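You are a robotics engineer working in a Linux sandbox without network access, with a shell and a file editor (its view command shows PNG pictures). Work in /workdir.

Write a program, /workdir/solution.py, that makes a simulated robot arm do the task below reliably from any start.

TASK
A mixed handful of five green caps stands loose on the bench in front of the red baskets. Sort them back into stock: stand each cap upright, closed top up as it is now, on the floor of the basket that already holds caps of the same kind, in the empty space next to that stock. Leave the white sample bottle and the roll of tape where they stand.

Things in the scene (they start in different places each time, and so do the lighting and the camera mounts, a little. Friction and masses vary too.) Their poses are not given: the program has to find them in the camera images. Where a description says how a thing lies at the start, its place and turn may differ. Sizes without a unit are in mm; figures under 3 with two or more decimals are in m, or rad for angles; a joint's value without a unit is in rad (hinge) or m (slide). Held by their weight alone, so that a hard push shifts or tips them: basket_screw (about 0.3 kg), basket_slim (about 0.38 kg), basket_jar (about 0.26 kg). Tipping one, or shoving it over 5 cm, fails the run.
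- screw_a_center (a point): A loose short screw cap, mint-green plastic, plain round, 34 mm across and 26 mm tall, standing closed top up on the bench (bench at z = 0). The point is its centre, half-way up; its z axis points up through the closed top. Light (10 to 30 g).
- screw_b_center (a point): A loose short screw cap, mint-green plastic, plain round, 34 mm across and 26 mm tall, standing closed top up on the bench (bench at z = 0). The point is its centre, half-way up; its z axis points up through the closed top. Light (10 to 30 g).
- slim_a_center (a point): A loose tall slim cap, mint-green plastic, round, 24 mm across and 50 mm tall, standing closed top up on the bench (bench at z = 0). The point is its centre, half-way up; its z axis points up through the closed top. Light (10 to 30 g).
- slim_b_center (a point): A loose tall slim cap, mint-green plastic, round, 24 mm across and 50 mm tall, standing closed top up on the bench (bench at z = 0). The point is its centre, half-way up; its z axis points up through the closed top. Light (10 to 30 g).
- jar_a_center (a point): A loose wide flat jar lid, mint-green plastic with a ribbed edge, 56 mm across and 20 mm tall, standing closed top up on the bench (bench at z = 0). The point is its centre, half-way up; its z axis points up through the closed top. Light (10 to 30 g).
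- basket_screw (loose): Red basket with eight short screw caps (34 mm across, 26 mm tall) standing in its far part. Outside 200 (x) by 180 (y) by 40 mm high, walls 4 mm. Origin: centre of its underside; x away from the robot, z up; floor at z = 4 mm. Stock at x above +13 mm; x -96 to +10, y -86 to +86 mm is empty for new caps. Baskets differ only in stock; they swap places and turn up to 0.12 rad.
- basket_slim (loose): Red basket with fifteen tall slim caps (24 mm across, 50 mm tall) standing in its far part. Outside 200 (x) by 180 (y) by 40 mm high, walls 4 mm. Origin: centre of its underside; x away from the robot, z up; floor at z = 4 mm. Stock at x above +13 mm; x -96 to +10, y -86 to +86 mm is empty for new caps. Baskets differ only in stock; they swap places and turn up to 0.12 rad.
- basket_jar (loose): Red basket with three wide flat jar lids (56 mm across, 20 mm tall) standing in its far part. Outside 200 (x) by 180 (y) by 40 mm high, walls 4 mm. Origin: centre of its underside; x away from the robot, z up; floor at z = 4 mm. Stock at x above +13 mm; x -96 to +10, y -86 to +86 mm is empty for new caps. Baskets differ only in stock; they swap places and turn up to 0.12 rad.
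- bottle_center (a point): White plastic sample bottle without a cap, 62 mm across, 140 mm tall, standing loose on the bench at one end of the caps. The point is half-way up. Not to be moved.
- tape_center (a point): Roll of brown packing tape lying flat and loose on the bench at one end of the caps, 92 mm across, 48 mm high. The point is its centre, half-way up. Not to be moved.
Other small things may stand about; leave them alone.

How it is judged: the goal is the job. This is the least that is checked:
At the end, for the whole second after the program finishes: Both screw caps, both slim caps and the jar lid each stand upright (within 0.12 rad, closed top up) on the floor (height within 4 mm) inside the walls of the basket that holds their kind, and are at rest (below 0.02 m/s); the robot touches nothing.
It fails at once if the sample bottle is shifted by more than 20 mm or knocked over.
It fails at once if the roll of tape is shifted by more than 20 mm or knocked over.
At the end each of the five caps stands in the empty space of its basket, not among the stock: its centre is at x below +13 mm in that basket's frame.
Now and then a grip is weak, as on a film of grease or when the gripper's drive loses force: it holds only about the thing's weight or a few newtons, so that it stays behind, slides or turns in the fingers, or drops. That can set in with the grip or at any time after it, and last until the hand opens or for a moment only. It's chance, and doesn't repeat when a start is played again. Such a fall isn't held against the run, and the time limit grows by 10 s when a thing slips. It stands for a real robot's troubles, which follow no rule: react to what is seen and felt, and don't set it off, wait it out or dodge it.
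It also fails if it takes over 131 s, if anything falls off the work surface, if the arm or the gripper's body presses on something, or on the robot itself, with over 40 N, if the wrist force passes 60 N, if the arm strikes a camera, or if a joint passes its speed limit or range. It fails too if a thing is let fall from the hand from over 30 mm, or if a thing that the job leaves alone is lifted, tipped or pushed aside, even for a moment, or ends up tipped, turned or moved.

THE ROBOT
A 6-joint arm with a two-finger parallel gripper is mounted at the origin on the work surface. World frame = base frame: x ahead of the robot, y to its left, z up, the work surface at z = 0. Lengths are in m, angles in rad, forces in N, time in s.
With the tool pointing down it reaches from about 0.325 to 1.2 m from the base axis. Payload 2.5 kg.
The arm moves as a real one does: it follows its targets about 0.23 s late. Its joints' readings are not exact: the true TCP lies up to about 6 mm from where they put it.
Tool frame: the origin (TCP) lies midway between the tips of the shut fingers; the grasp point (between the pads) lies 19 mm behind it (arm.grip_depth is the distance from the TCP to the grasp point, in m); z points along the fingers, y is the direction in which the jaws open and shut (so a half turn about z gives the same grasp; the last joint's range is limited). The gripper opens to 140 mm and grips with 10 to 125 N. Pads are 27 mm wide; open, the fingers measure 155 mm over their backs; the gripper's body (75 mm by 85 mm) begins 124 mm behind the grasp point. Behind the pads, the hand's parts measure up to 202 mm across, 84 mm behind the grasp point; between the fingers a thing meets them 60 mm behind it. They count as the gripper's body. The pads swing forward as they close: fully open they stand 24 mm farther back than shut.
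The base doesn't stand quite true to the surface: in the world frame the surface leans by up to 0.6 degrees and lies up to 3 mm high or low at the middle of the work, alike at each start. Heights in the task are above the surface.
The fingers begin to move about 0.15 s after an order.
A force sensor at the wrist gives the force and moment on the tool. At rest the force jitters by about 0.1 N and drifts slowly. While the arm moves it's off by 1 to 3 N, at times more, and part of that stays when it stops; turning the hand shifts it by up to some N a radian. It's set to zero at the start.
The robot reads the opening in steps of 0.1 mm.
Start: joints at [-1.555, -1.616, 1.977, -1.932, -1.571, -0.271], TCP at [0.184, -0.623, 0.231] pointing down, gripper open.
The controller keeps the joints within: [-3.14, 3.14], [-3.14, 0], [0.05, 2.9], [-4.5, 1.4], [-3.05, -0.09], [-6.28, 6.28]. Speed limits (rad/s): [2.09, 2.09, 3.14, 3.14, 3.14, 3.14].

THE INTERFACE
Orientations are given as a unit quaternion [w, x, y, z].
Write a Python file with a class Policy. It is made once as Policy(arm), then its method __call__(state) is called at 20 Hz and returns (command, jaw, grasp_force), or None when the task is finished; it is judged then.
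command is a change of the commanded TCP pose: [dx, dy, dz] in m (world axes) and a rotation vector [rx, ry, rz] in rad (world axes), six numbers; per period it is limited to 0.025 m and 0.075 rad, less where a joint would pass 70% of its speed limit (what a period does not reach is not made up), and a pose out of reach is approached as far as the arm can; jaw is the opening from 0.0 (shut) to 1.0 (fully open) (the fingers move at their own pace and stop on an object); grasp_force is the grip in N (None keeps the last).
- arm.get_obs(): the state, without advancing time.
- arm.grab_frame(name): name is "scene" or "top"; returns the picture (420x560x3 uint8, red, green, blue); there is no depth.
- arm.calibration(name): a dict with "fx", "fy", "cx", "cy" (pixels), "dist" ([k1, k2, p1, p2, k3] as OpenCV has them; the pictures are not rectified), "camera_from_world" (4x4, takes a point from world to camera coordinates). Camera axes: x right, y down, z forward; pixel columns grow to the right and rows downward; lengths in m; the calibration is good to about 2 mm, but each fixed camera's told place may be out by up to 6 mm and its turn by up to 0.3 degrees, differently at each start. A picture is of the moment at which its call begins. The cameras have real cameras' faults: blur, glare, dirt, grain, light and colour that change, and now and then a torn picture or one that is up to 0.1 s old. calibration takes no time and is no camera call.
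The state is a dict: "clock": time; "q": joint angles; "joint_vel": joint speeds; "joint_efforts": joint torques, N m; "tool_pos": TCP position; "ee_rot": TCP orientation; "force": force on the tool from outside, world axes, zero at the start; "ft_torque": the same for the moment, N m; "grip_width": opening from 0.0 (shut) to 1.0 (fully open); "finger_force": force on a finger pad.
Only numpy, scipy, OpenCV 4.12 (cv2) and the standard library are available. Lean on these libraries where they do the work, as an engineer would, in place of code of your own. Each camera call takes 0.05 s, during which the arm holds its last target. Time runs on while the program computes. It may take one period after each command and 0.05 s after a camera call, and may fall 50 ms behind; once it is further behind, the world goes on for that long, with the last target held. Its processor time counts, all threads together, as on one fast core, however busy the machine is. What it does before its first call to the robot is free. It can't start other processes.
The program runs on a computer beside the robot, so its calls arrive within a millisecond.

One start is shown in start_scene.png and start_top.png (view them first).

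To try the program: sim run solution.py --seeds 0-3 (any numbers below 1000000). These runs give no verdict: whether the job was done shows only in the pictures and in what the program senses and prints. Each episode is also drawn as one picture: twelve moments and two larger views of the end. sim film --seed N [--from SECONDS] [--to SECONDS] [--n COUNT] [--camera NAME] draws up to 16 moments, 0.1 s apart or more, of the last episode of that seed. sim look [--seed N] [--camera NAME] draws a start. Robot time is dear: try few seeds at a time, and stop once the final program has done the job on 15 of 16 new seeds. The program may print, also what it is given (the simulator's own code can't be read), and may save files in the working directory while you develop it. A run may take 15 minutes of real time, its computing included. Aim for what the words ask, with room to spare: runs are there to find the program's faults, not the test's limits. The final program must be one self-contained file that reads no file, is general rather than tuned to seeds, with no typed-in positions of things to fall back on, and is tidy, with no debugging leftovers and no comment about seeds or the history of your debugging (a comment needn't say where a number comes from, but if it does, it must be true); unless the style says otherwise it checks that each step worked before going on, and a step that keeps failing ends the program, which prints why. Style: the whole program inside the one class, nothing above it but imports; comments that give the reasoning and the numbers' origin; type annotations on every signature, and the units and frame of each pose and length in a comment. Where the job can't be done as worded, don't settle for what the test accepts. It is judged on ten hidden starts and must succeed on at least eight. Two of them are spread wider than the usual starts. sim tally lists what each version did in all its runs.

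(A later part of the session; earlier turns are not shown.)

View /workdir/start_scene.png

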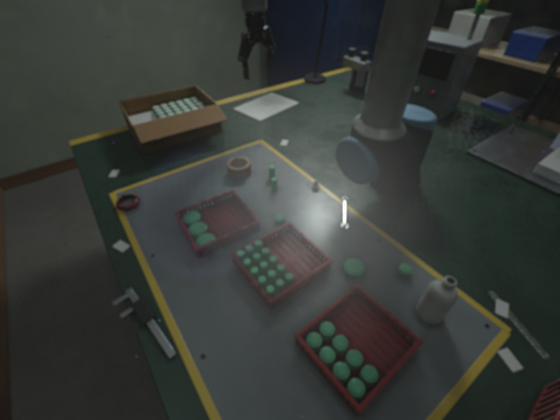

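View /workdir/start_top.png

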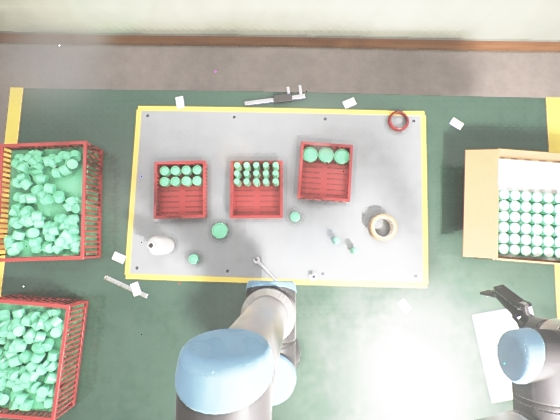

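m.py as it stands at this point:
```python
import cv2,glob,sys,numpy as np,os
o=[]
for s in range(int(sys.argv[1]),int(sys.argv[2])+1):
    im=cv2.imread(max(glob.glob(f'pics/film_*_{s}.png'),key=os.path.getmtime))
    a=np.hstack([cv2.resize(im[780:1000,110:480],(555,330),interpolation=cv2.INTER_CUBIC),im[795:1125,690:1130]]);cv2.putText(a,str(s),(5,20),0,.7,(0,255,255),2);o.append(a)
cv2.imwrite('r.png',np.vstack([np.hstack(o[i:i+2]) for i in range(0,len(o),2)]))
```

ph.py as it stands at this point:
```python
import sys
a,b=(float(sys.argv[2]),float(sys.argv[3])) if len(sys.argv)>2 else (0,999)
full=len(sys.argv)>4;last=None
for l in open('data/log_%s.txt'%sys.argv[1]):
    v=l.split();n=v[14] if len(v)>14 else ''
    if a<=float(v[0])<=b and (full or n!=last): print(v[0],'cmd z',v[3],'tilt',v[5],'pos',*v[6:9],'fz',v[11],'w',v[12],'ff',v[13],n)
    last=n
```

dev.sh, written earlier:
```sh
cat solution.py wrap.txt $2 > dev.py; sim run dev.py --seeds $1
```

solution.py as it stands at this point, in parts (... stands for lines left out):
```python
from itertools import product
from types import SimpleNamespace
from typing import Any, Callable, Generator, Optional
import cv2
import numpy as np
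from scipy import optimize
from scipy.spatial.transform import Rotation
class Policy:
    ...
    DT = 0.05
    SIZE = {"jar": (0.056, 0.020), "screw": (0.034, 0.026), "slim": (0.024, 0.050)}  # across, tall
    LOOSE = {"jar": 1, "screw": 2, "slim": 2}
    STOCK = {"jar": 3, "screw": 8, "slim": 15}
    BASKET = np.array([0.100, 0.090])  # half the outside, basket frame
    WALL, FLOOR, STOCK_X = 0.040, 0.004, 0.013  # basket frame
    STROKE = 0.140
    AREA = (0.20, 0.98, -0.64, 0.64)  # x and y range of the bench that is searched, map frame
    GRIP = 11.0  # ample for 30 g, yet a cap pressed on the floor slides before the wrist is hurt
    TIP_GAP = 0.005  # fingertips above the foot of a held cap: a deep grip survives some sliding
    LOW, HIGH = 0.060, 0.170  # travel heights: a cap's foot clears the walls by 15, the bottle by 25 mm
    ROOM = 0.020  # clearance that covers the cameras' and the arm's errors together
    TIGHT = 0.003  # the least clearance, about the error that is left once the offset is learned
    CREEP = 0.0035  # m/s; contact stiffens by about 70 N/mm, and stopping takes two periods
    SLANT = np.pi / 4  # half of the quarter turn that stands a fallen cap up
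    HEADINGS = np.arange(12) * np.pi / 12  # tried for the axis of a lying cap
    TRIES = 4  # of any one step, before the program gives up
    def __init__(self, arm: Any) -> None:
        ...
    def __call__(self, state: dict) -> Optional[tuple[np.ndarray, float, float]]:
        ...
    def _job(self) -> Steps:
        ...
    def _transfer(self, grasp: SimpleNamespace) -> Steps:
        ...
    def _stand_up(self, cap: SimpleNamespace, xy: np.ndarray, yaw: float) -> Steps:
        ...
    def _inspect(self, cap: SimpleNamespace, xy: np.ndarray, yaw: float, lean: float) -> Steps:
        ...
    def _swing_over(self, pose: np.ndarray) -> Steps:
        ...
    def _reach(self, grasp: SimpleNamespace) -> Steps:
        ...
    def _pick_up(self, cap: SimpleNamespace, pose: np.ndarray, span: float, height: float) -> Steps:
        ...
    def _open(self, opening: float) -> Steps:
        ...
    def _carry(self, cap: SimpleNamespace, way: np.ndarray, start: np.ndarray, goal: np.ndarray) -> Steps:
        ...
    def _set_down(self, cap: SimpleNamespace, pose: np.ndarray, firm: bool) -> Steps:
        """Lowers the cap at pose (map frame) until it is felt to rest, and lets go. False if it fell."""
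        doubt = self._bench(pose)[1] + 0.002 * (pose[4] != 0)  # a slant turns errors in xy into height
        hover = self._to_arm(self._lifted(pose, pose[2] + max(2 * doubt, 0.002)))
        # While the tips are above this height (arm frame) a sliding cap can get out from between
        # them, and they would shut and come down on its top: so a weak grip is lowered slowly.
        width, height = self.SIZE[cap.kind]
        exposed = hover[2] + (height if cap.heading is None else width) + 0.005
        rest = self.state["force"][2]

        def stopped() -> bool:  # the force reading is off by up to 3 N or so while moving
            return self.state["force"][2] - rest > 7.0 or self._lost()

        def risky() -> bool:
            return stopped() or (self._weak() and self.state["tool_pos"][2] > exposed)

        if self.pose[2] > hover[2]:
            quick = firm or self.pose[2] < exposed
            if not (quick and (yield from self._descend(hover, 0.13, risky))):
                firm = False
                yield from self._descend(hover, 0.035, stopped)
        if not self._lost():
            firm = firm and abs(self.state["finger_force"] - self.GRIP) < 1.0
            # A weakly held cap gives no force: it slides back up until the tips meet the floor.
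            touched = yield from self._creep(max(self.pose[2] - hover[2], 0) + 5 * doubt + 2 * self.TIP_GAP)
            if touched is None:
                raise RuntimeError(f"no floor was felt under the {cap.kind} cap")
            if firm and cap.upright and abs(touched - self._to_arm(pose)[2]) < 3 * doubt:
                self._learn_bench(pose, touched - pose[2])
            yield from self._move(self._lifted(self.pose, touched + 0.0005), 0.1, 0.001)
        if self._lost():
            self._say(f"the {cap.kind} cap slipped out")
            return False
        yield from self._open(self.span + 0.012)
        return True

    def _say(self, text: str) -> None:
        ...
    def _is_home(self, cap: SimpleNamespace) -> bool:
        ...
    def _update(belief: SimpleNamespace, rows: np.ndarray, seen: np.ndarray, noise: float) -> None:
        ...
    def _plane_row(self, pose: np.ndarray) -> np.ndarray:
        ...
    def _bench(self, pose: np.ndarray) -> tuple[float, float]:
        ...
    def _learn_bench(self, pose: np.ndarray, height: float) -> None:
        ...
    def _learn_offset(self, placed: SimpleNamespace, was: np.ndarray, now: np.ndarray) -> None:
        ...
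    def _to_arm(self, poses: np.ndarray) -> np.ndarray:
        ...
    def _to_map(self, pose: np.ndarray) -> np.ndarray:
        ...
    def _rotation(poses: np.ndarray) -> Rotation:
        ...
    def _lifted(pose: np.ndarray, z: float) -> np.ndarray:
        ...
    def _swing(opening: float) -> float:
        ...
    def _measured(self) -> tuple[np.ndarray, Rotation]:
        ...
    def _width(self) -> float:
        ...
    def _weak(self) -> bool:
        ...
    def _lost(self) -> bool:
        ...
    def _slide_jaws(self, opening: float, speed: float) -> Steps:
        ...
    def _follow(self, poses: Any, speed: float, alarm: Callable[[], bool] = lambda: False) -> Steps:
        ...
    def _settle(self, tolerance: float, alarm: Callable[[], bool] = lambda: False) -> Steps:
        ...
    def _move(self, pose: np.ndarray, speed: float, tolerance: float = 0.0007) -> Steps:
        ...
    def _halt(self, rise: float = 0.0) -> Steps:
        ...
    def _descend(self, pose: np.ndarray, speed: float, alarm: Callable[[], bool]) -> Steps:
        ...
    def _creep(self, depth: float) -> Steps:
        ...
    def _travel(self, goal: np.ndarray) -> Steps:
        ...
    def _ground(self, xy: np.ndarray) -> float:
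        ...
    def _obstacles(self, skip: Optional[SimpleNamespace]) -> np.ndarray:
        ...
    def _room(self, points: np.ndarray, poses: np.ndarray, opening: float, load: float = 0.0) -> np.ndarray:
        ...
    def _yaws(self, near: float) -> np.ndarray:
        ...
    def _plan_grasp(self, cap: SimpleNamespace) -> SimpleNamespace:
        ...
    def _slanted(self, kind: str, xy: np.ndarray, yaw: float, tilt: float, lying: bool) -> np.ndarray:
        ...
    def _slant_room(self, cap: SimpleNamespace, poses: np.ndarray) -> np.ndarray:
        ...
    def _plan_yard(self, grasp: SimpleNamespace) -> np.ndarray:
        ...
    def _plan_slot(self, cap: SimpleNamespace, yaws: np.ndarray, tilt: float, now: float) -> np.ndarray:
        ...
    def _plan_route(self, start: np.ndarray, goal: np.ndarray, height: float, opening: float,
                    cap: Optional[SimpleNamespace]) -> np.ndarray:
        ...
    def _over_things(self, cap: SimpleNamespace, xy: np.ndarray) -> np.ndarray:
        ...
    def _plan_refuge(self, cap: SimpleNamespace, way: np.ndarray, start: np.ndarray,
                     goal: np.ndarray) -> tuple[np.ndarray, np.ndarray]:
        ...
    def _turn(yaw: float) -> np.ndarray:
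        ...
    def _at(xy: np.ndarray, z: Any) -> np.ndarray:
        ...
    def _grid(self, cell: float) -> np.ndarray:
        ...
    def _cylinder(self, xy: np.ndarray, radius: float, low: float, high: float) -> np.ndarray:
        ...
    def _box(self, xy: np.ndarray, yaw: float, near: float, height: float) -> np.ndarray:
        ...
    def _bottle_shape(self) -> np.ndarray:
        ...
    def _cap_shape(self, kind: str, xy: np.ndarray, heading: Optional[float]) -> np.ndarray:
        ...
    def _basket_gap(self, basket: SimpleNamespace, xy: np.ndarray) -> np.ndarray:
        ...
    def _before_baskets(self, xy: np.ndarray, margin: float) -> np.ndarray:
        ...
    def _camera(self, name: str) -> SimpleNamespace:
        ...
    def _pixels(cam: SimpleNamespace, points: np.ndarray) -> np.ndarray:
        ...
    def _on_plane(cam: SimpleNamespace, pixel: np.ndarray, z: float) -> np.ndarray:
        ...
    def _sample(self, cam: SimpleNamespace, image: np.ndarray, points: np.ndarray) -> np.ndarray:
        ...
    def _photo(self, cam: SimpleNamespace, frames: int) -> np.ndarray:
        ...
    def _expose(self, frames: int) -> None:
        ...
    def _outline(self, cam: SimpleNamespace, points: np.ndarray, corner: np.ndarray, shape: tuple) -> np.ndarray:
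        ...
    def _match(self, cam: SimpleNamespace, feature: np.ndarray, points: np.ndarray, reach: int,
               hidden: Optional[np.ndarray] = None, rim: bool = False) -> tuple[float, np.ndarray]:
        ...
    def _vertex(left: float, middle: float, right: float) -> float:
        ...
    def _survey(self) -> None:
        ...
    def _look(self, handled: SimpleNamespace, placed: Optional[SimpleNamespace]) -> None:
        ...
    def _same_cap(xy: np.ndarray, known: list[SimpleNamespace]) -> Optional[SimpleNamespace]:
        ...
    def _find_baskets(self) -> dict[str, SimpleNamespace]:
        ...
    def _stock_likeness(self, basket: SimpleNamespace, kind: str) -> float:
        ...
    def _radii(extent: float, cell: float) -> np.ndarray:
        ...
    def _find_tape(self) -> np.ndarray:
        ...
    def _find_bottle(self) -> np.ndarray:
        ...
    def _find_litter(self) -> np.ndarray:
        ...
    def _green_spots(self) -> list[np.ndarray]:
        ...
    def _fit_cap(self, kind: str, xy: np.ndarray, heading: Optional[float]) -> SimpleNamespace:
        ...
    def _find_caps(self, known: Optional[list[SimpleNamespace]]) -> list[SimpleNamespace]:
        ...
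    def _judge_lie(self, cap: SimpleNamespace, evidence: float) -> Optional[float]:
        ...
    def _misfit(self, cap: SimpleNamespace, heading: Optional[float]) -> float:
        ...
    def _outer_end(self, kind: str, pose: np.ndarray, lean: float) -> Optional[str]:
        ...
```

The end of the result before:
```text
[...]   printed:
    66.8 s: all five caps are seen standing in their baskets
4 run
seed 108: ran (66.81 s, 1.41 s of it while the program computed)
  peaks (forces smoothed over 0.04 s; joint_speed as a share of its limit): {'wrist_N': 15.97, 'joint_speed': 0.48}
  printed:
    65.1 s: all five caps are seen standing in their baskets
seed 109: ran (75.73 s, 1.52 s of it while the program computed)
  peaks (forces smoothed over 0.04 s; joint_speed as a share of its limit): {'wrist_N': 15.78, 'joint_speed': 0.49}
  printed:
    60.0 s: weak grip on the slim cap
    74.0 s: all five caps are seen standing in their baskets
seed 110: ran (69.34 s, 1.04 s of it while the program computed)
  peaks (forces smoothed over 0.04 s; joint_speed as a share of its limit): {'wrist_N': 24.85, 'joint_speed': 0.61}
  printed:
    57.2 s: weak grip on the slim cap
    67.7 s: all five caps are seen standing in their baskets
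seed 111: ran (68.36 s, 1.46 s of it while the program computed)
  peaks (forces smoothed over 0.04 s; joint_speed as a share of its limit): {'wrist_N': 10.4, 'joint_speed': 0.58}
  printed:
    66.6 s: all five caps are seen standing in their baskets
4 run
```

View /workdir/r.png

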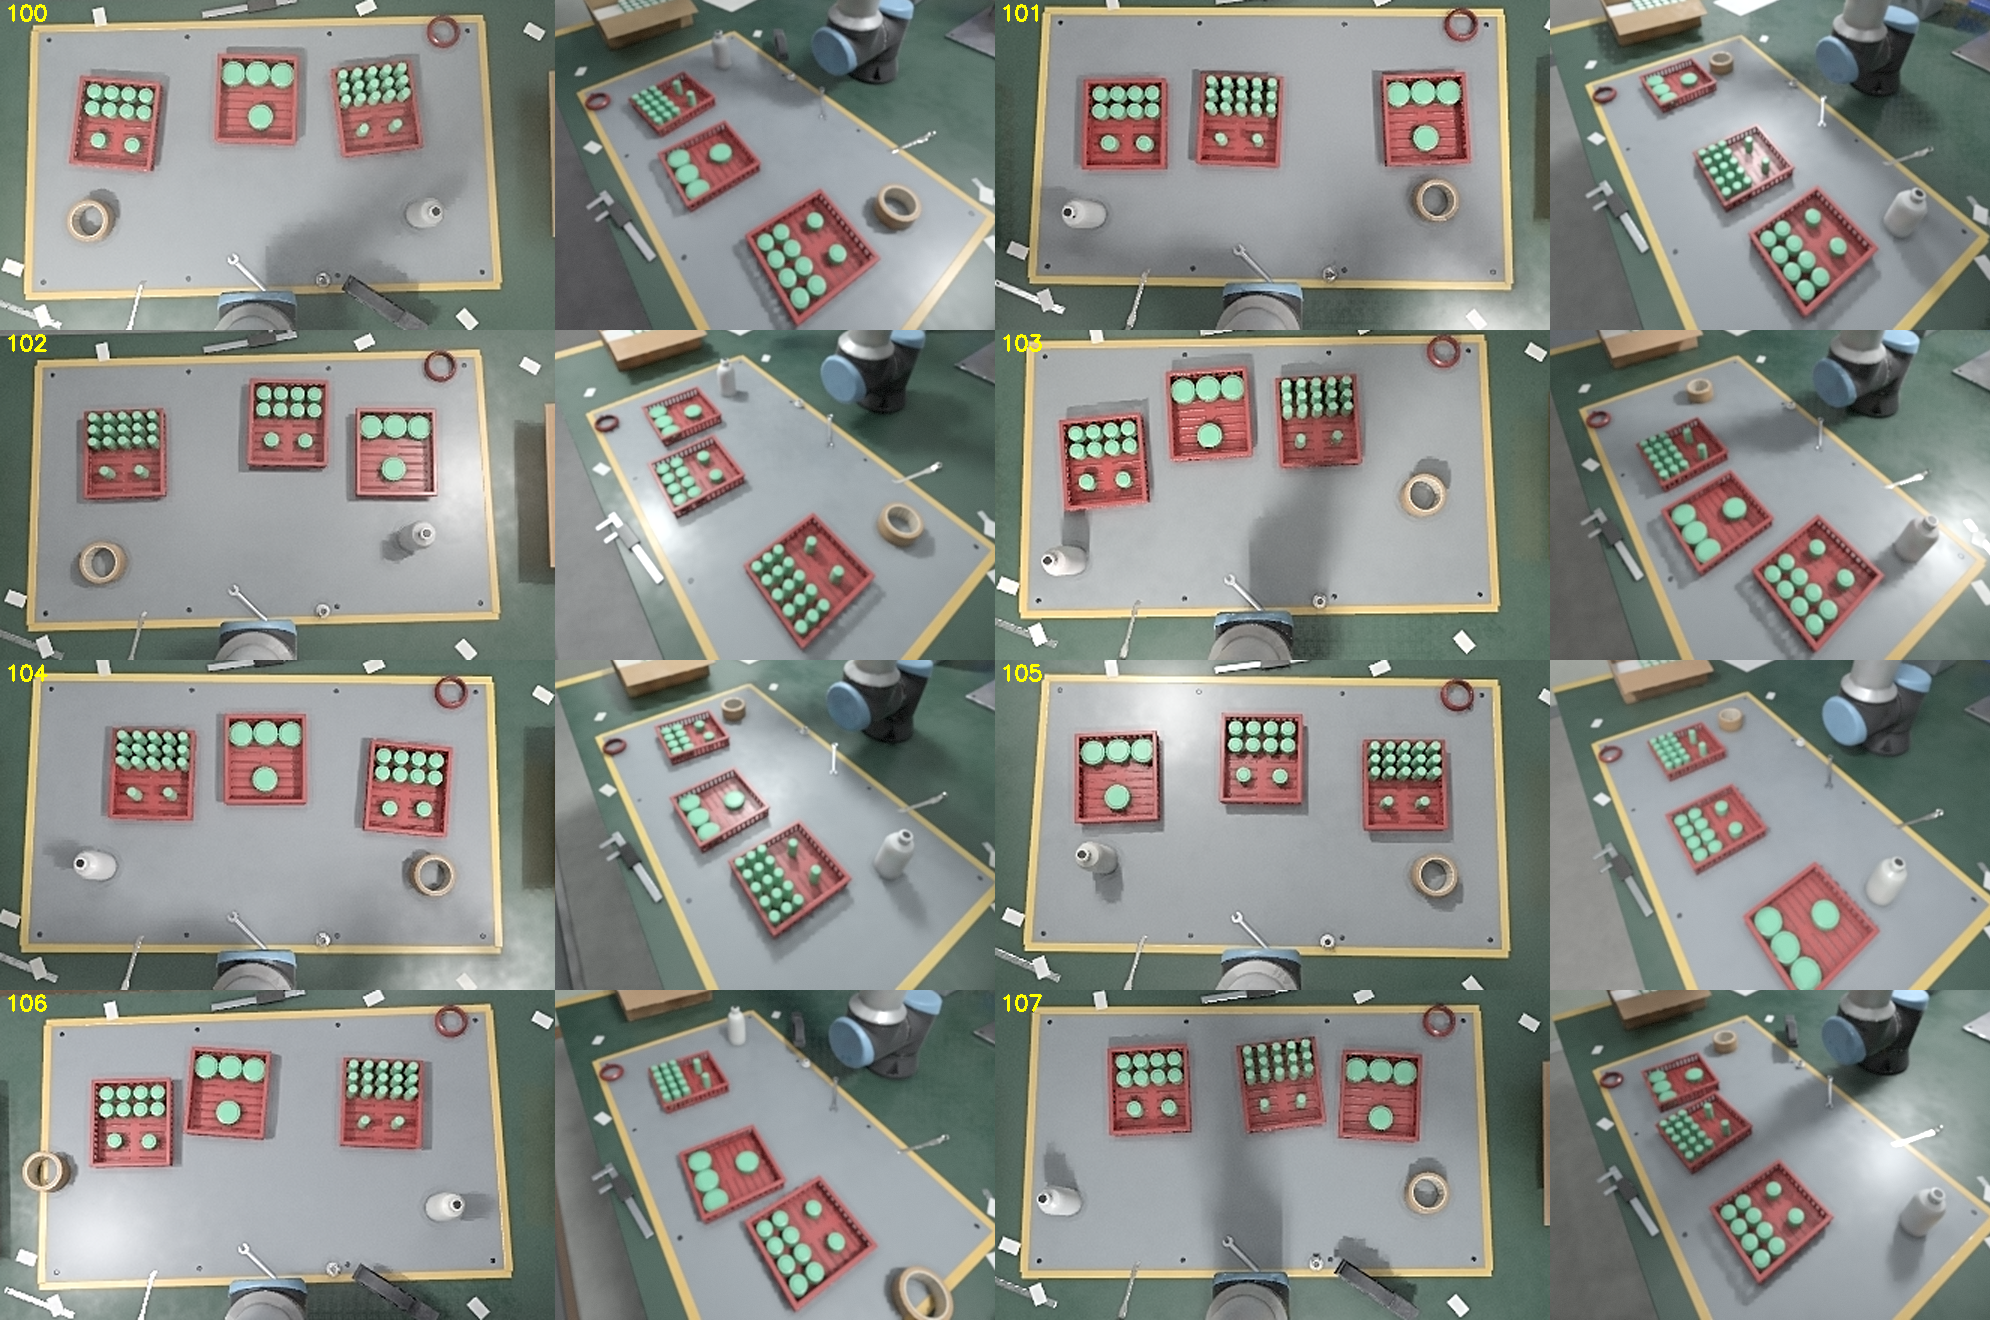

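```bash
cd /workdir; sim run solution.py --seeds 112-115 | grep -v drawn; python3 m.py 108 115
cat > x7.txt <<'E'

Base2=Policy
class Policy(Base2):
    n=0; drop=0
    def _plan_route(s,a,b,h,o,cap):
        w=super()._plan_route(a,b,h,o,cap)
        if cap and s.n<2 and cap.kind!='jar' and cap.kind!=getattr(s,'done',''):
            s.n+=1; s.done=cap.kind; w[:4,2]=.028; s.arm_at=w[0,:2]+s.offset.mean
        return w
    def __call__(s,st):
        r=super().__call__(st)
        if r and getattr(s,'arm_at',None) is not None and s.opening==0 and st['tool_pos'][2]>.025 and np.linalg.norm(st['tool_pos'][:2]-s.arm_at)>.0015:
            s.arm_at=None; s.drop=3; print('forcing a drop', st['clock'])
        if r and s.drop: s.drop-=1; return r[0],(s.span+.01)/.14,r[2]
        return r
E
sh dev.sh 30 x7.txt
```

View /workdir/r.png

```text
seed 112: ran (74.88 s, 1.57 s of it while the program computed)
  peaks (forces smoothed over 0.04 s; joint_speed as a share of its limit): {'wrist_N': 13.84, 'joint_speed': 0.49}
  printed:
    59.0 s: weak grip on the slim cap
    73.1 s: all five caps are seen standing in their baskets
seed 113: ran (70.36 s, 1.36 s of it while the program computed)
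  peaks (forces smoothed over 0.04 s; joint_speed as a share of its limit): {'wrist_N': 15.79, 'joint_speed': 0.49}
  printed:
    68.6 s: all five caps are seen standing in their baskets
seed 114: ran (69.38 s, 1.48 s of it while the program computed)
  peaks (forces smoothed over 0.04 s; joint_speed as a share of its limit): {'wrist_N': 17.62, 'joint_speed': 0.49}
  printed:
    67.6 s: all five caps are seen standing in their baskets
seed 115: ran (82.03 s, 1.33 s of it while the program computed)
  peaks (forces smoothed over 0.04 s; joint_speed as a share of its limit): {'wrist_N': 19.79, 'joint_speed': 0.48}
  printed:
    7.8 s: weak grip on the jar cap
    23.8 s: weak grip on the screw cap on the way
    31.3 s: the screw cap is not in its place yet
    80.3 s: all five caps are seen standing in their baskets
4 run
seed 30: ran (105.23 s, 2.23 s of it while the program computed)
  peaks (forces smoothed over 0.04 s; joint_speed as a share of its limit): {'wrist_N': 9.58, 'joint_speed': 0.49}
  printed:
    tag 1799e1ea
    survey [('jar', array([0.448, 0.24 ]), 0.99), ('screw', array([ 0.403, -0.335]), 0.97), ('screw', array([0.419, 0.049]), 0.97), ('slim', array([0.369, 0.239]), 0.96), ('slim', array([ 0.577, -0.132]), 0.94)] off [0.7022 0.7893]
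     16.6 look [('screw', 0.98, '-'), ('screw', 0.97, '-'), ('slim', 0.96, '-'), ('jar', 0.96, 'H'), ('slim', 0.94, '-')] off [ 2.5 -0.8] plane [ 6.7 -1.4  2.9]
    21.9 s: weak grip on the screw cap on the way
      judge None 0.6 -1.54
     28.8 look [('screw', 0.97, '-'), ('screw', 0.97, '-'), ('jar', 0.97, 'H'), ('slim', 0.96, '-'), ('slim', 0.94, '-')] off [ 2.5 -0.8] plane [ 6.7 -1.4  2.9]
    28.8 s: the screw cap is not in its place yet
    forcing a drop 36.3417
    36.5 s: weak grip on the screw cap on the way
    37.3 s: the screw cap slipped out
      judge None 0.6 -1.26
     39.7 look [('screw', 0.97, '-'), ('screw', 0.97, '-'), ('jar', 0.97, 'H'), ('slim', 0.96, '-'), ('slim', 0.95, '-')] off [ 2.5 -0.8] plane [ 6.6 -0.9  3.3]
    39.7 s: the screw cap is not in its place yet
     52.4 look [('screw', 0.97, '-'), ('slim', 0.97, '-'), ('jar', 0.96, 'H'), ('screw', 0.95, 'H'), ('slim', 0.95, '-')] off [ 4.9 -0.3] plane [ 6.6 -1.1  3. ]
    forcing a drop 58.2083
    58.4 s: weak grip on the slim cap on the way
    59.7 s: the slim cap slipped out
     62.6 look [('screw', 0.97, '-'), ('jar', 0.96, 'H'), ('screw', 0.96, 'H'), ('slim', 0.95, '-'), ('slim', 0.94, '-')] off [ 4.9 -0.3] plane [ 6.6 -1.1  3. ]
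    62.6 s: the slim cap is not in its place yet
     76.2 look [('screw', 0.97, '-'), ('jar', 0.97, 'H'), ('screw', 0.96, 'H'), ('slim', 0.94, '-'), ('slim', 0.85, 'H')] off [ 4.7 -0.4] plane [ 6.6 -1.1  3. ]
     89.1 look [('screw', 0.97, '-'), ('screw', 0.96, 'H'), ('jar', 0.96, 'H'), ('slim', 0.84, 'H'), ('slim', 0.82, 'H')] off [ 4.7 -0.4] plane [ 5.4 -1.  10.5]
     103.5 look [('jar', 0.96, 'H'), ('screw', 0.96, 'H'), ('screw', 0.95, 'H'), ('slim', 0.85, 'H'), ('slim', 0.81, 'H')] off [ 5.1 -0.5] plane [ 5.4 -1.  10.5]
    103.5 s: all five caps are seen standing in their baskets
seed 30 drawn, picture: /workdir/pics/film_56_30.png
1 run
```

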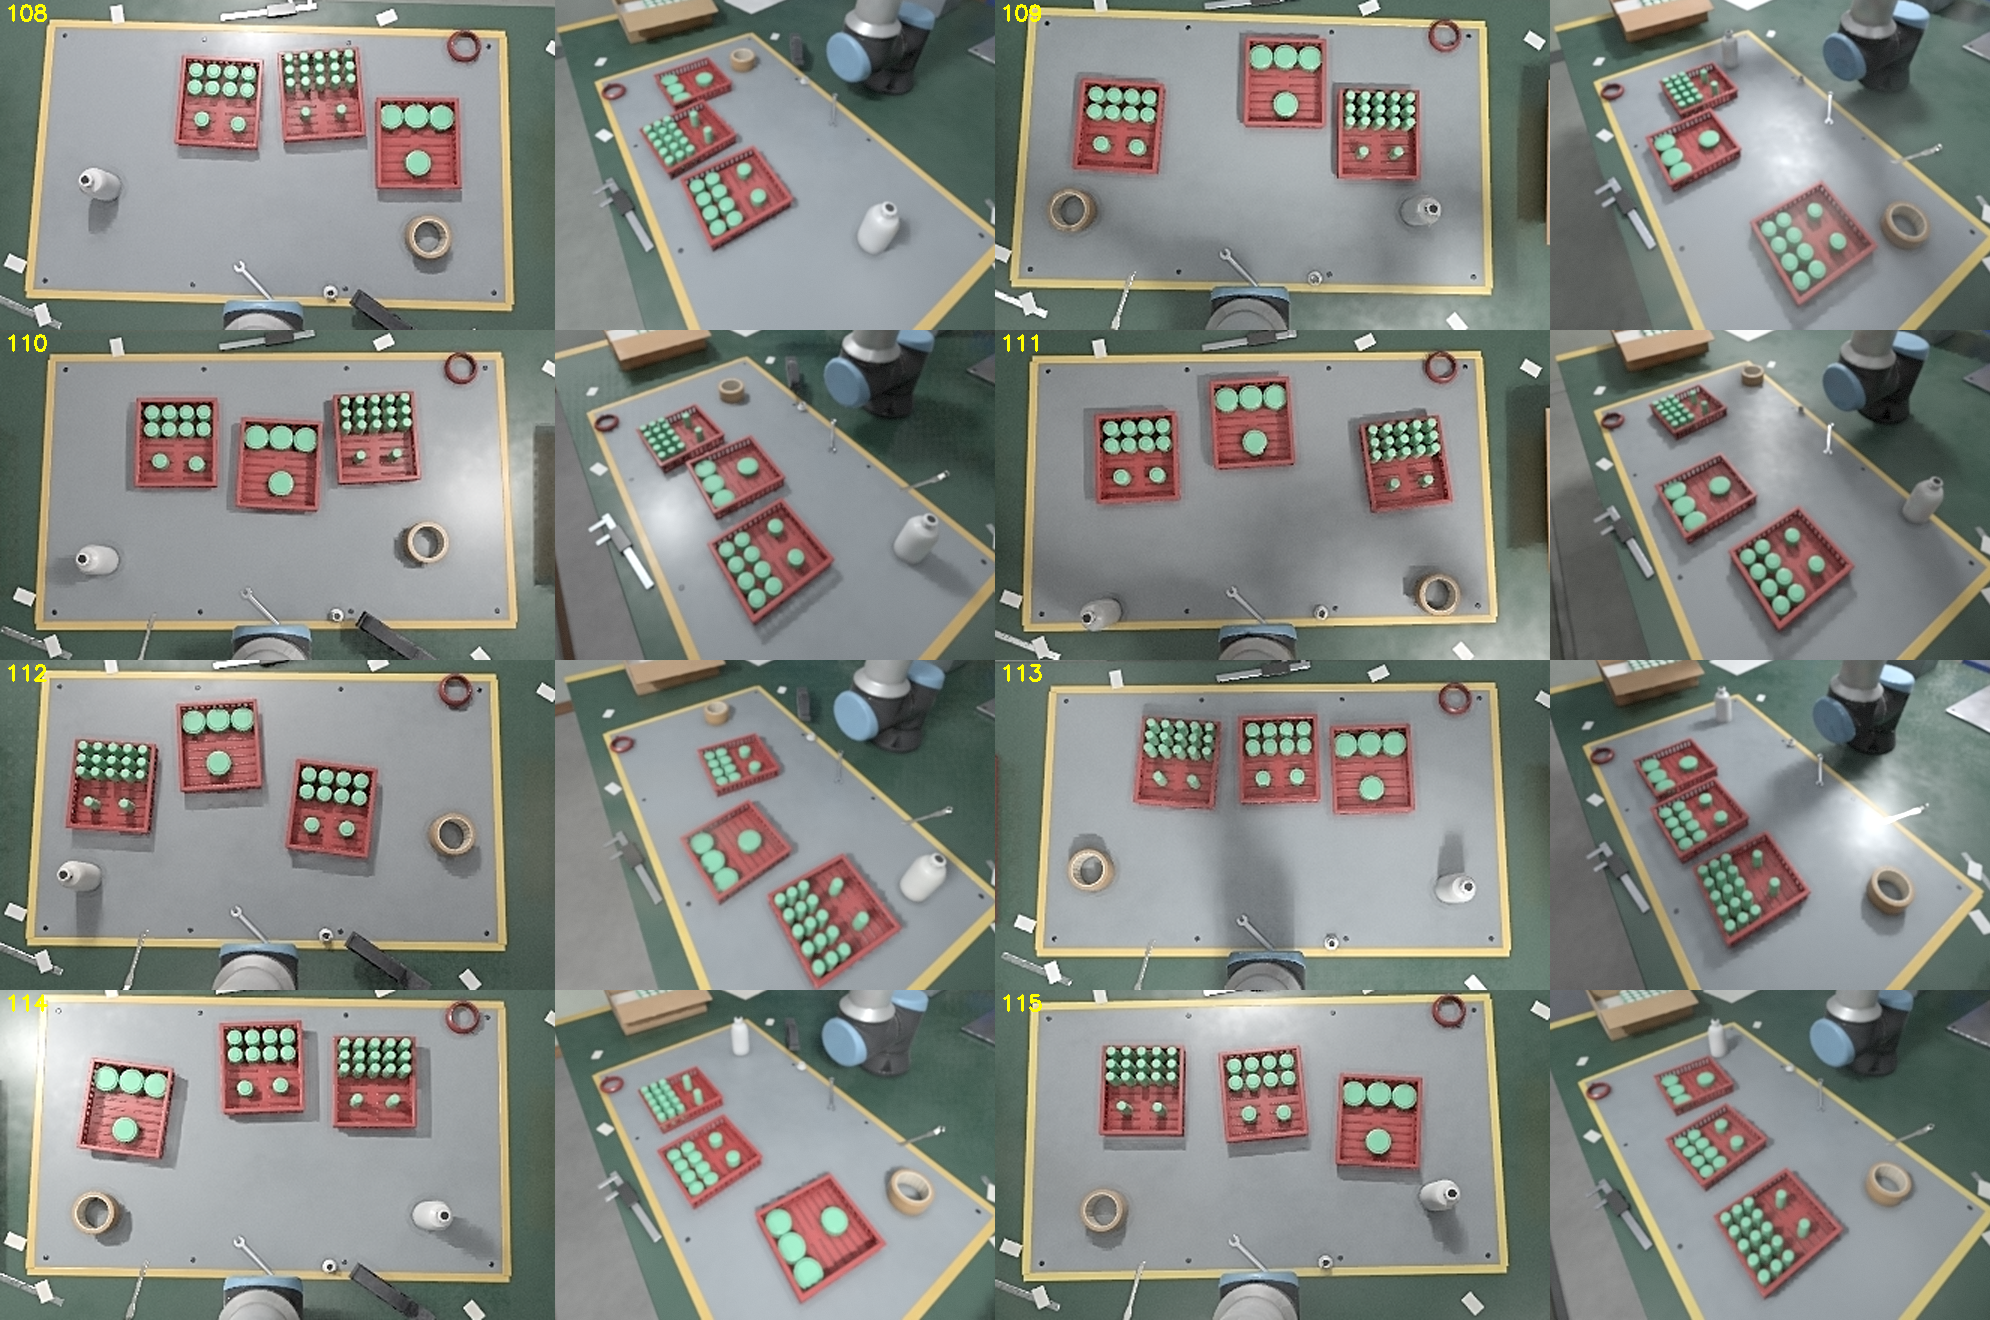

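```bash
cd /workdir; python3 ph.py 1799e1ea 80 97 | grep -E "creep|pick_up|descend"
```

```text
80.4750 cmd z 0.0111 tilt -0.0000 pos 0.5814 -0.1324 0.0111 fz 0.0590 w 0.0256 ff 0.0000 _transfer/_pick_up
80.5750 cmd z 0.0126 tilt 0.0000 pos 0.5815 -0.1324 0.0111 fz 0.9819 w 0.0234 ff 11.4636 _transfer/_pick_up/_follow
82.9750 cmd z 0.0646 tilt 0.0000 pos 0.5974 -0.3404 0.0656 fz -0.0234 w 0.0234 ff 11.3952 _transfer/_carry/_set_down/_descend/_follow
83.6250 cmd z 0.0179 tilt 0.0000 pos 0.5997 -0.3416 0.0276 fz -0.0604 w 0.0234 ff 11.3957 _transfer/_carry/_set_down/_descend/_settle
84.0250 cmd z 0.0177 tilt 0.0000 pos 0.5997 -0.3417 0.0182 fz -0.2355 w 0.0234 ff 11.3957 _transfer/_carry/_set_down/_creep
86.5750 cmd z 0.0138 tilt 0.0000 pos 0.5999 -0.3419 0.0097 fz 5.4624 w 0.0234 ff 15.2149 _transfer/_carry/_set_down/_creep/_halt
91.8750 cmd z 0.0064 tilt -0.0000 pos 0.4080 -0.3358 0.0213 fz -1.6895 w 0.0780 ff 0.0000 _transfer/_pick_up/_move/_follow
91.9250 cmd z 0.0064 tilt -0.0000 pos 0.4079 -0.3356 0.0168 fz -1.2079 w 0.0780 ff 0.0000 _transfer/_pick_up/_move/_settle
92.2250 cmd z 0.0064 tilt -0.0000 pos 0.4079 -0.3355 0.0073 fz -0.0542 w 0.0780 ff 0.0000 _transfer/_pick_up/_slide_jaws
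92.7750 cmd z 0.0064 tilt -0.0000 pos 0.4079 -0.3355 0.0064 fz 0.0194 w 0.0356 ff 0.0000 _transfer/_pick_up
92.8750 cmd z 0.0080 tilt 0.0000 pos 0.4079 -0.3356 0.0065 fz 1.4108 w 0.0333 ff 10.9970 _transfer/_pick_up/_follow
96.3250 cmd z 0.0676 tilt 0.0000 pos 0.5723 0.3087 0.0687 fz -0.2888 w 0.0333 ff 10.8856 _transfer/_carry/_set_down/_descend/_follow
96.9750 cmd z 0.0191 tilt 0.0000 pos 0.5744 0.3100 0.0292 fz -0.3110 w 0.0333 ff 10.8856 _transfer/_carry/_set_down/_descend/_settle
```

```bash
cd /workdir; python3 - <<'E'
s=open('solution.py').read()
def R(a,b):
    global s
    assert a in s,a
    s=s.replace(a,b)
R("""                firm = False
                yield from self._descend(hover, 0.035, stopped)
""","""                yield from self._descend(hover, 0.035, stopped)
""")
R("""            firm = firm and abs(self.state["finger_force"] - self.GRIP) < 1.0
            # A weakly held cap gives no force: it slides back up until the tips meet the floor.
""","""            # A greasy cap gives no force: it slides up until the tips meet the floor. For the same
            # reason this contact says nothing sure about the bench's height, and is not learned from.
""")
R("""            if firm and cap.upright and abs(touched - self._to_arm(pose)[2]) < 3 * doubt:
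                self._learn_bench(pose, touched - pose[2])
""","")
open('solution.py','w').write(s)
E
for r in 200-203 204-207; do sim run solution.py --seeds $r | grep -vE "drawn|printed"; done; python3 m.py 200 207
```

View /workdir/r.png

```text
seed 200: ran (70.99 s, 1.09 s of it while the program computed)
  peaks (forces smoothed over 0.04 s; joint_speed as a share of its limit): {'wrist_N': 11.06, 'joint_speed': 0.54}
    69.3 s: all five caps are seen standing in their baskets
seed 201: ran (75.03 s, 1.48 s of it while the program computed)
  peaks (forces smoothed over 0.04 s; joint_speed as a share of its limit): {'wrist_N': 19.22, 'joint_speed': 0.54}
    47.7 s: weak grip on the slim cap
    73.3 s: all five caps are seen standing in their baskets
seed 202: ran (71.35 s, 1.1 s of it while the program computed)
  peaks (forces smoothed over 0.04 s; joint_speed as a share of its limit): {'wrist_N': 13.04, 'joint_speed': 0.55}
    69.7 s: all five caps are seen standing in their baskets
seed 203: ran (73.07 s, 1.17 s of it while the program computed)
  peaks (forces smoothed over 0.04 s; joint_speed as a share of its limit): {'wrist_N': 20.81, 'joint_speed': 0.48}
    71.3 s: all five caps are seen standing in their baskets
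4 run
seed 204: ran (77.28 s, 1.33 s of it while the program computed)
  peaks (forces smoothed over 0.04 s; joint_speed as a share of its limit): {'wrist_N': 18.66, 'joint_speed': 0.53}
    39.3 s: weak grip on the slim cap
    75.5 s: all five caps are seen standing in their baskets
seed 205: ran (71.01 s, 1.26 s of it while the program computed)
  peaks (forces smoothed over 0.04 s; joint_speed as a share of its limit): {'wrist_N': 13.93, 'joint_speed': 0.53}
    69.3 s: all five caps are seen standing in their baskets
seed 206: ran (70.3 s, 1.6 s of it while the program computed)
  peaks (forces smoothed over 0.04 s; joint_speed as a share of its limit): {'wrist_N': 17.89, 'joint_speed': 0.49}
    68.5 s: all five caps are seen standing in their baskets
seed 207: ran (70.73 s, 1.23 s of it while the program computed)
  peaks (forces smoothed over 0.04 s; joint_speed as a share of its limit): {'wrist_N': 16.24, 'joint_speed': 0.49}
    69.0 s: all five caps are seen standing in their baskets
4 run
```

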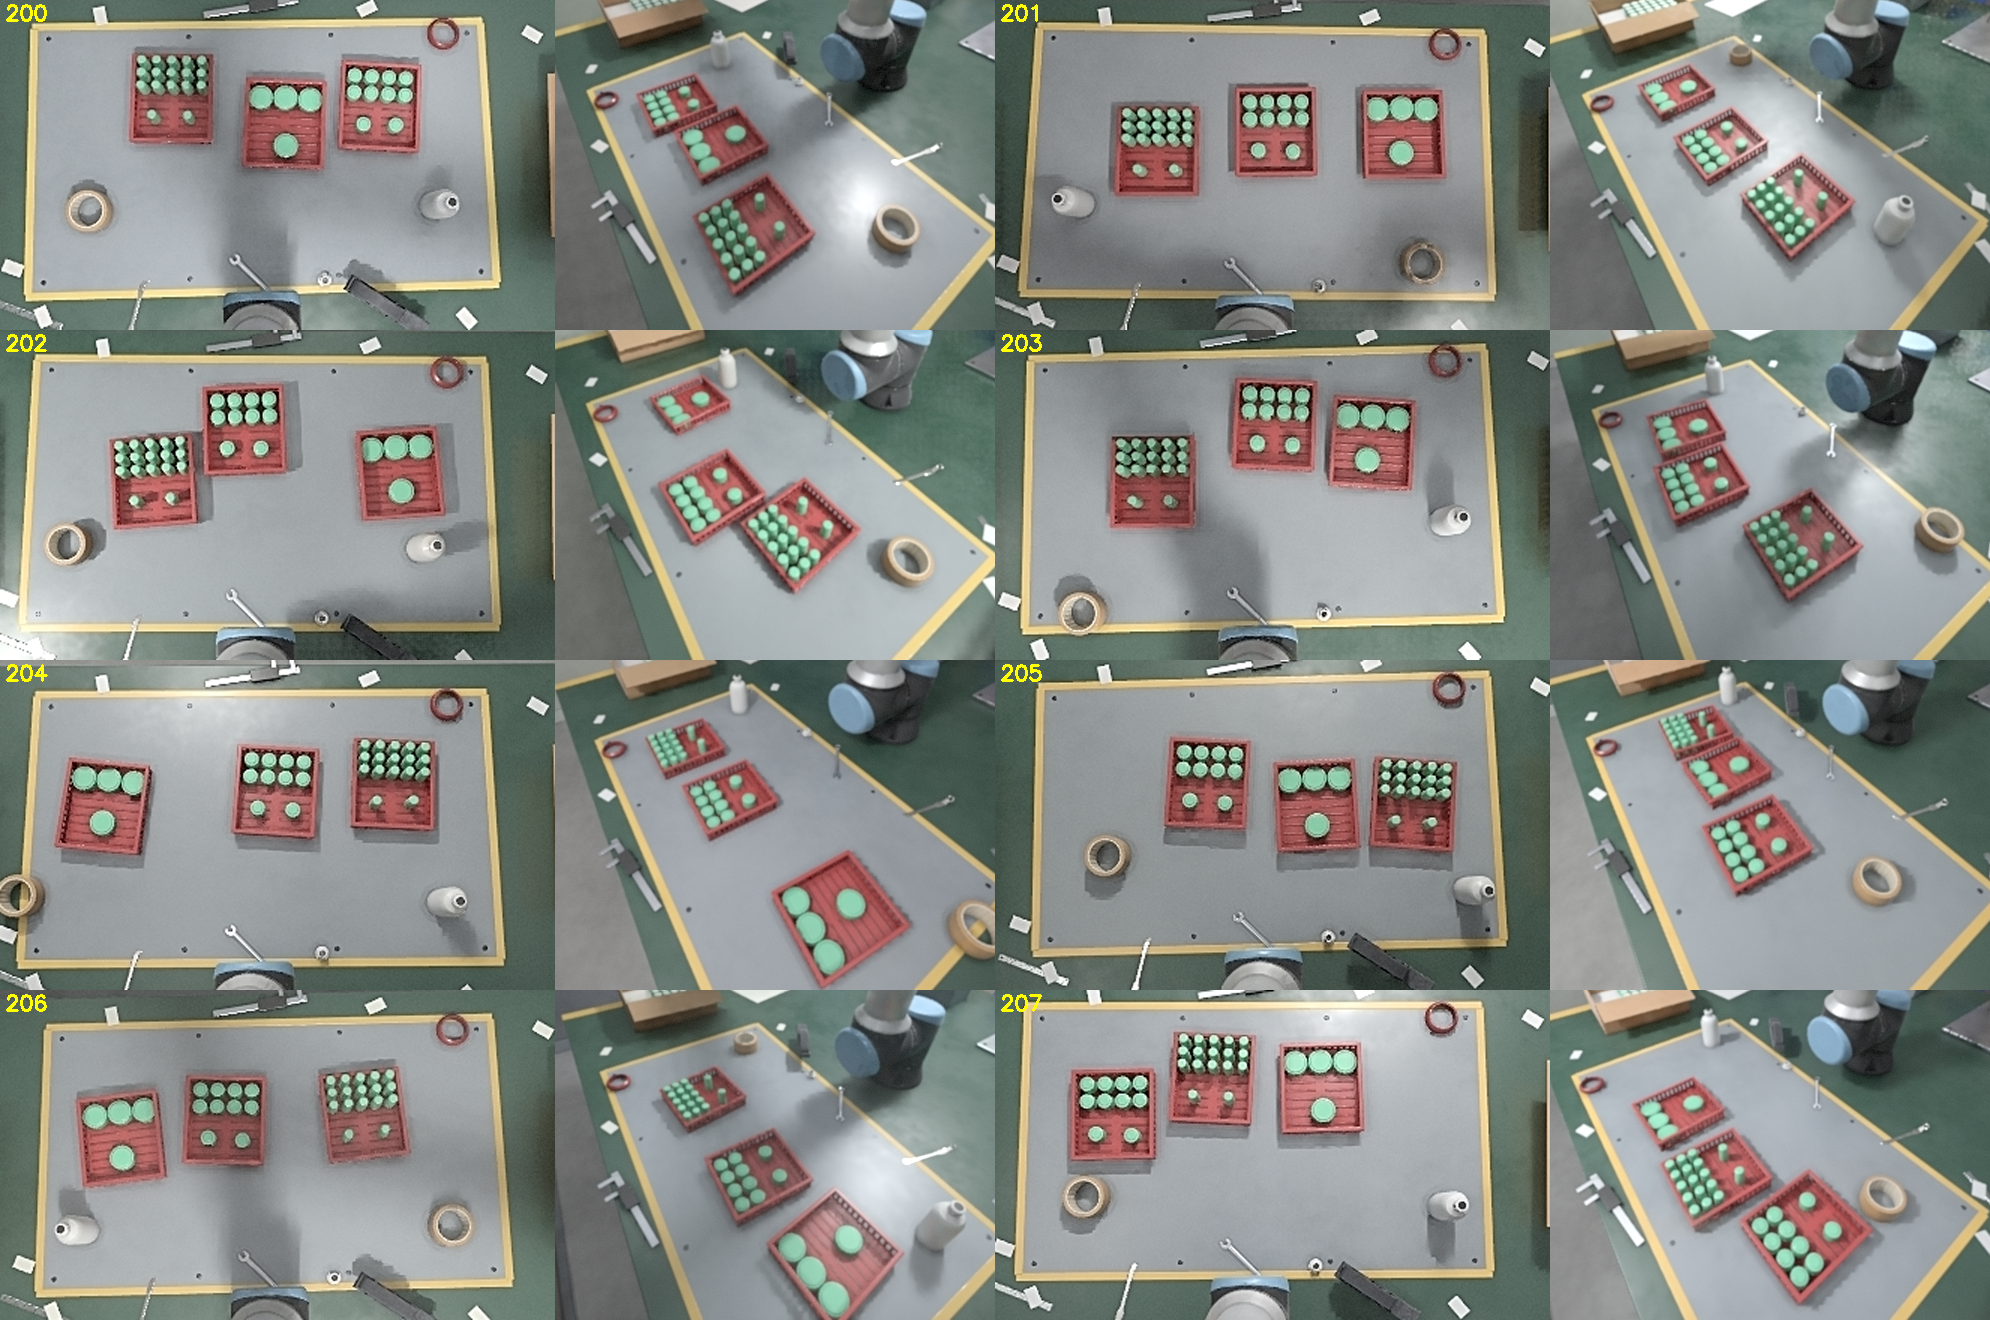

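```bash
cd /workdir; for r in 208-211 212-215; do sim run solution.py --seeds $r | grep -vE "drawn|printed"; done; python3 m.py 208 215; sim tally solution.py | tail -15; grep -nE "dbg|seed|open\(" solution.py | grep -v "_open("
```

View /workdir/r.png

```text
seed 208: ran (67.64 s, 1.19 s of it while the program computed)
  peaks (forces smoothed over 0.04 s; joint_speed as a share of its limit): {'wrist_N': 16.57, 'joint_speed': 0.49}
    65.9 s: all five caps are seen standing in their baskets
seed 209: ran (71.53 s, 1.32 s of it while the program computed)
  peaks (forces smoothed over 0.04 s; joint_speed as a share of its limit): {'wrist_N': 15.88, 'joint_speed': 0.56}
    69.8 s: all five caps are seen standing in their baskets
seed 210: ran (70.43 s, 1.18 s of it while the program computed)
  peaks (forces smoothed over 0.04 s; joint_speed as a share of its limit): {'wrist_N': 13.16, 'joint_speed': 0.49}
    68.7 s: all five caps are seen standing in their baskets
seed 211: ran (70.76 s, 1.16 s of it while the program computed)
  peaks (forces smoothed over 0.04 s; joint_speed as a share of its limit): {'wrist_N': 20.11, 'joint_speed': 0.48}
    69.0 s: all five caps are seen standing in their baskets
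4 run
seed 212: ran (72.11 s, 1.31 s of it while the program computed)
  peaks (forces smoothed over 0.04 s; joint_speed as a share of its limit): {'wrist_N': 11.02, 'joint_speed': 0.59}
    70.4 s: all five caps are seen standing in their baskets
seed 213: ran (67.82 s, 1.47 s of it while the program computed)
  peaks (forces smoothed over 0.04 s; joint_speed as a share of its limit): {'wrist_N': 21.56, 'joint_speed': 0.49}
    66.0 s: all five caps are seen standing in their baskets
seed 214: ran (70.42 s, 1.37 s of it while the program computed)
  peaks (forces smoothed over 0.04 s; joint_speed as a share of its limit): {'wrist_N': 14.3, 'joint_speed': 0.5}
    68.7 s: all five caps are seen standing in their baskets
seed 215: ran (77.51 s, 1.71 s of it while the program computed)
  peaks (forces smoothed over 0.04 s; joint_speed as a share of its limit): {'wrist_N': 15.84, 'joint_speed': 0.68}
    49.9 s: weak grip on the slim cap
    75.7 s: all five caps are seen standing in their baskets
4 run
versions 1-7: 16 runs
version 8, probe.py: 8 runs, on seeds 8-15; peak wrist force 0 N, highest fall 0 mm, largest shift of a thing to be left alone 0 mm
version 9, dev.py: 4 runs, on seeds 9-12; peak wrist force 18 N, highest fall 0 mm, largest shift of a thing to be left alone 0 mm
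version 10, dev.py: 1 runs, on seeds 7; peak wrist force 14 N, highest fall 0 mm, largest shift of a thing to be left alone 0 mm
version 11, dev.py: 2 runs, on seeds 1-2; peak wrist force 15 N, highest fall 8 mm, largest shift of a thing to be left alone 0 mm
version 12, dev.py: 2 runs, on seeds 3-4; peak wrist force 13 N, highest fall 5 mm, largest shift of a thing to be left alone 0 mm
version 13, dev.py: 2 runs, on seeds 3,22; peak wrist force 18 N, highest fall 0 mm, largest shift of a thing to be left alone 0 mm
version 14, dev.py: 2 runs, on seeds 20-21; peak wrist force 12 N, highest fall 1 mm, largest shift of a thing to be left alone 0 mm
version 15, dev.py: 1 runs, on seeds 23; peak wrist force 11 N, highest fall 0 mm, largest shift of a thing to be left alone 0 mm
version 16, dev.py: 1 runs, on seeds 24; peak wrist force 20 N, highest fall 0 mm, largest shift of a thing to be left alone 0 mm
version 17, solution.py: 16 runs, on seeds 100-115; peak wrist force 25 N, highest fall 2 mm, largest shift of a thing to be left alone 0 mm
version 18, dev.py: 1 runs, on seeds 30; peak wrist force 10 N, highest fall 22 mm, largest shift of a thing to be left alone 0 mm
version 19, solution.py as it stands: 16 runs, on seeds 200-215; peak wrist force 22 N, highest fall 0 mm, largest shift of a thing to be left alone 0 mm
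```

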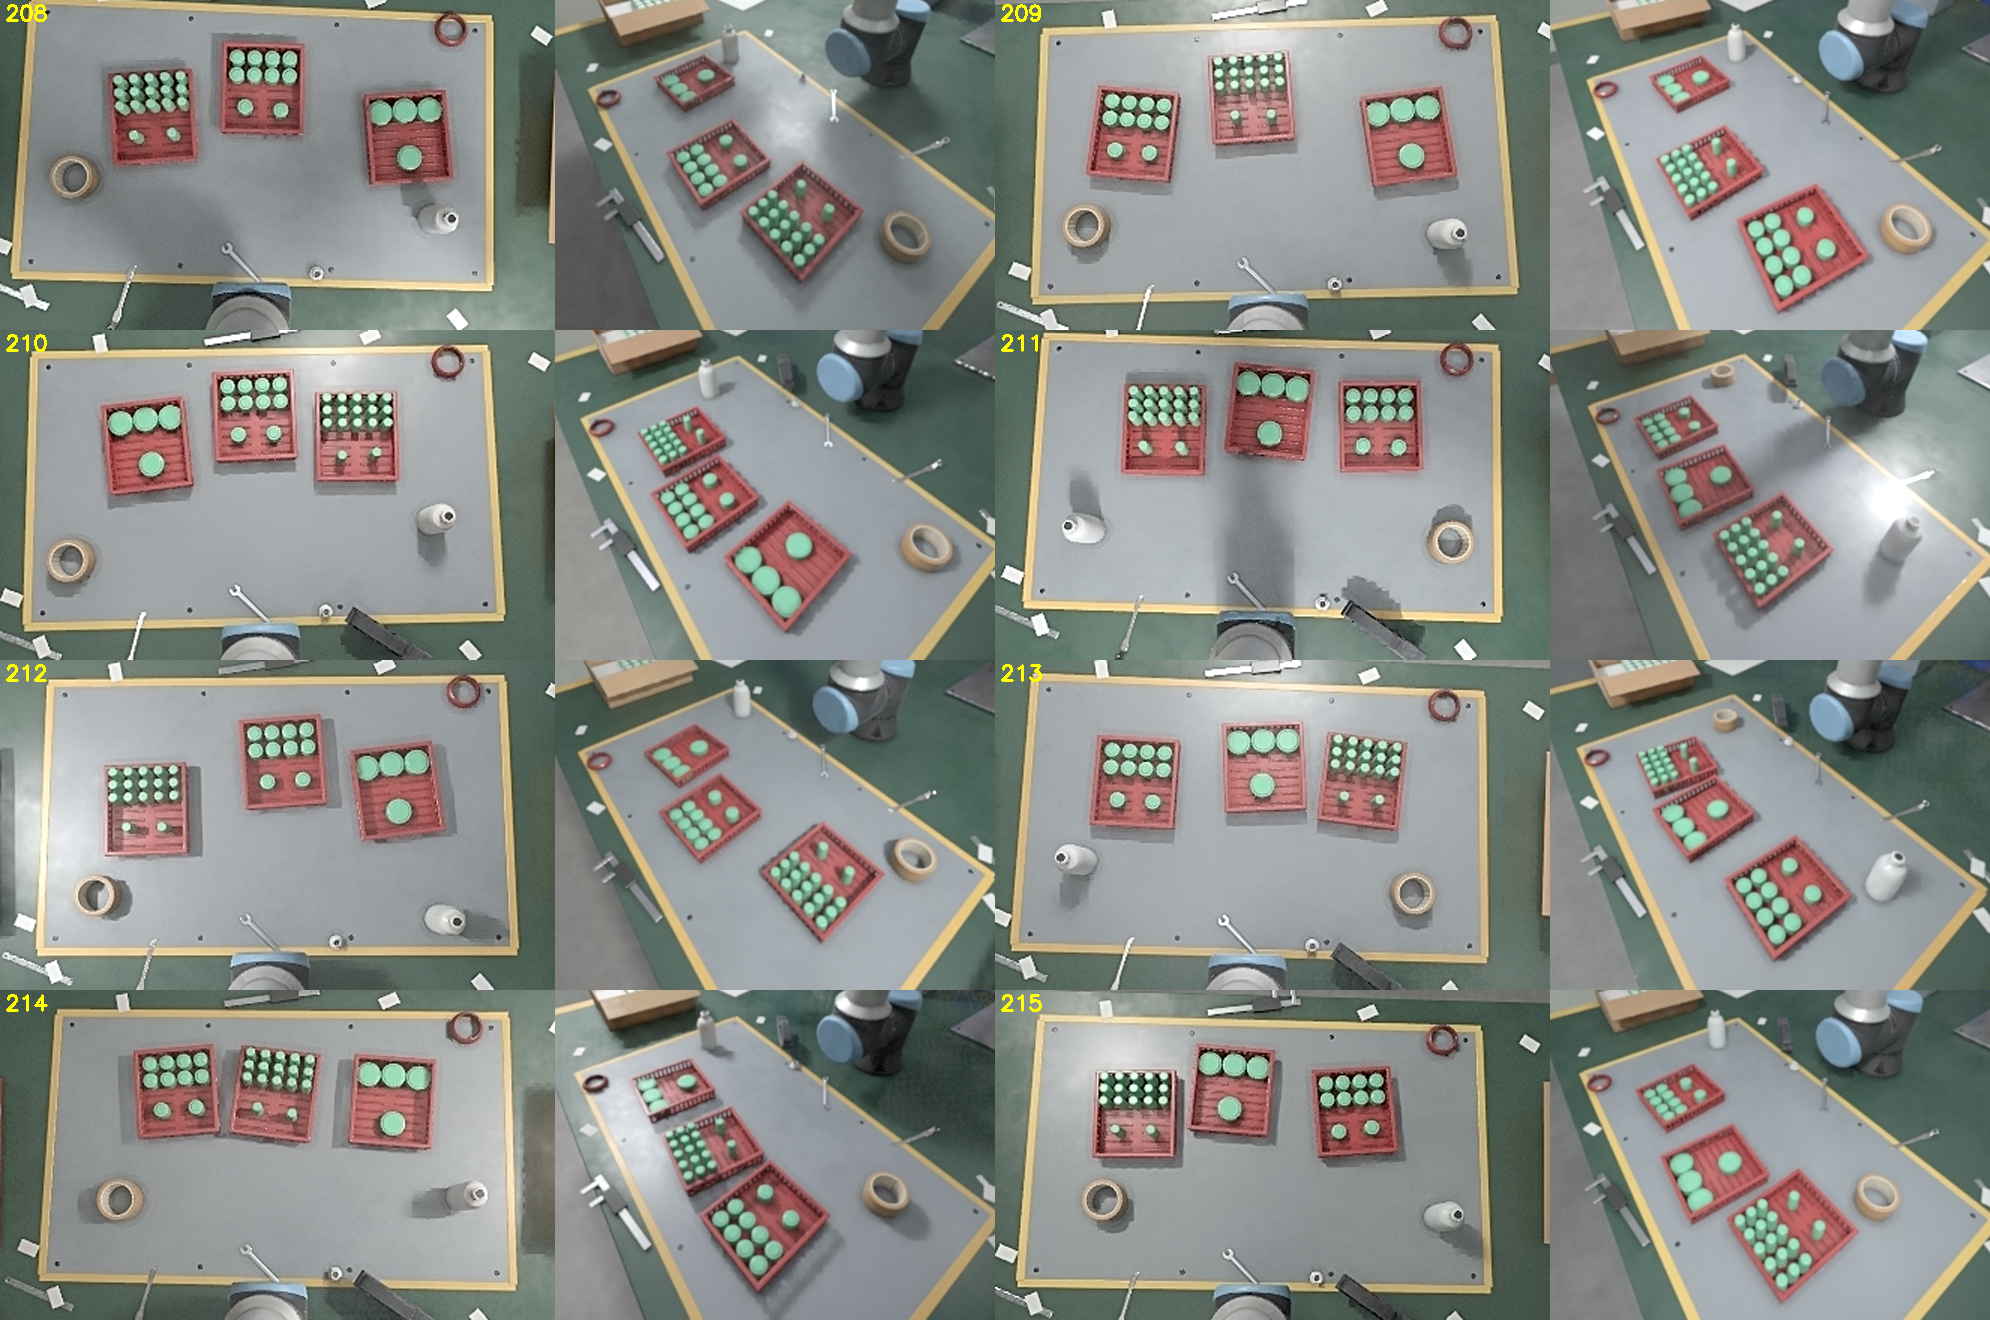

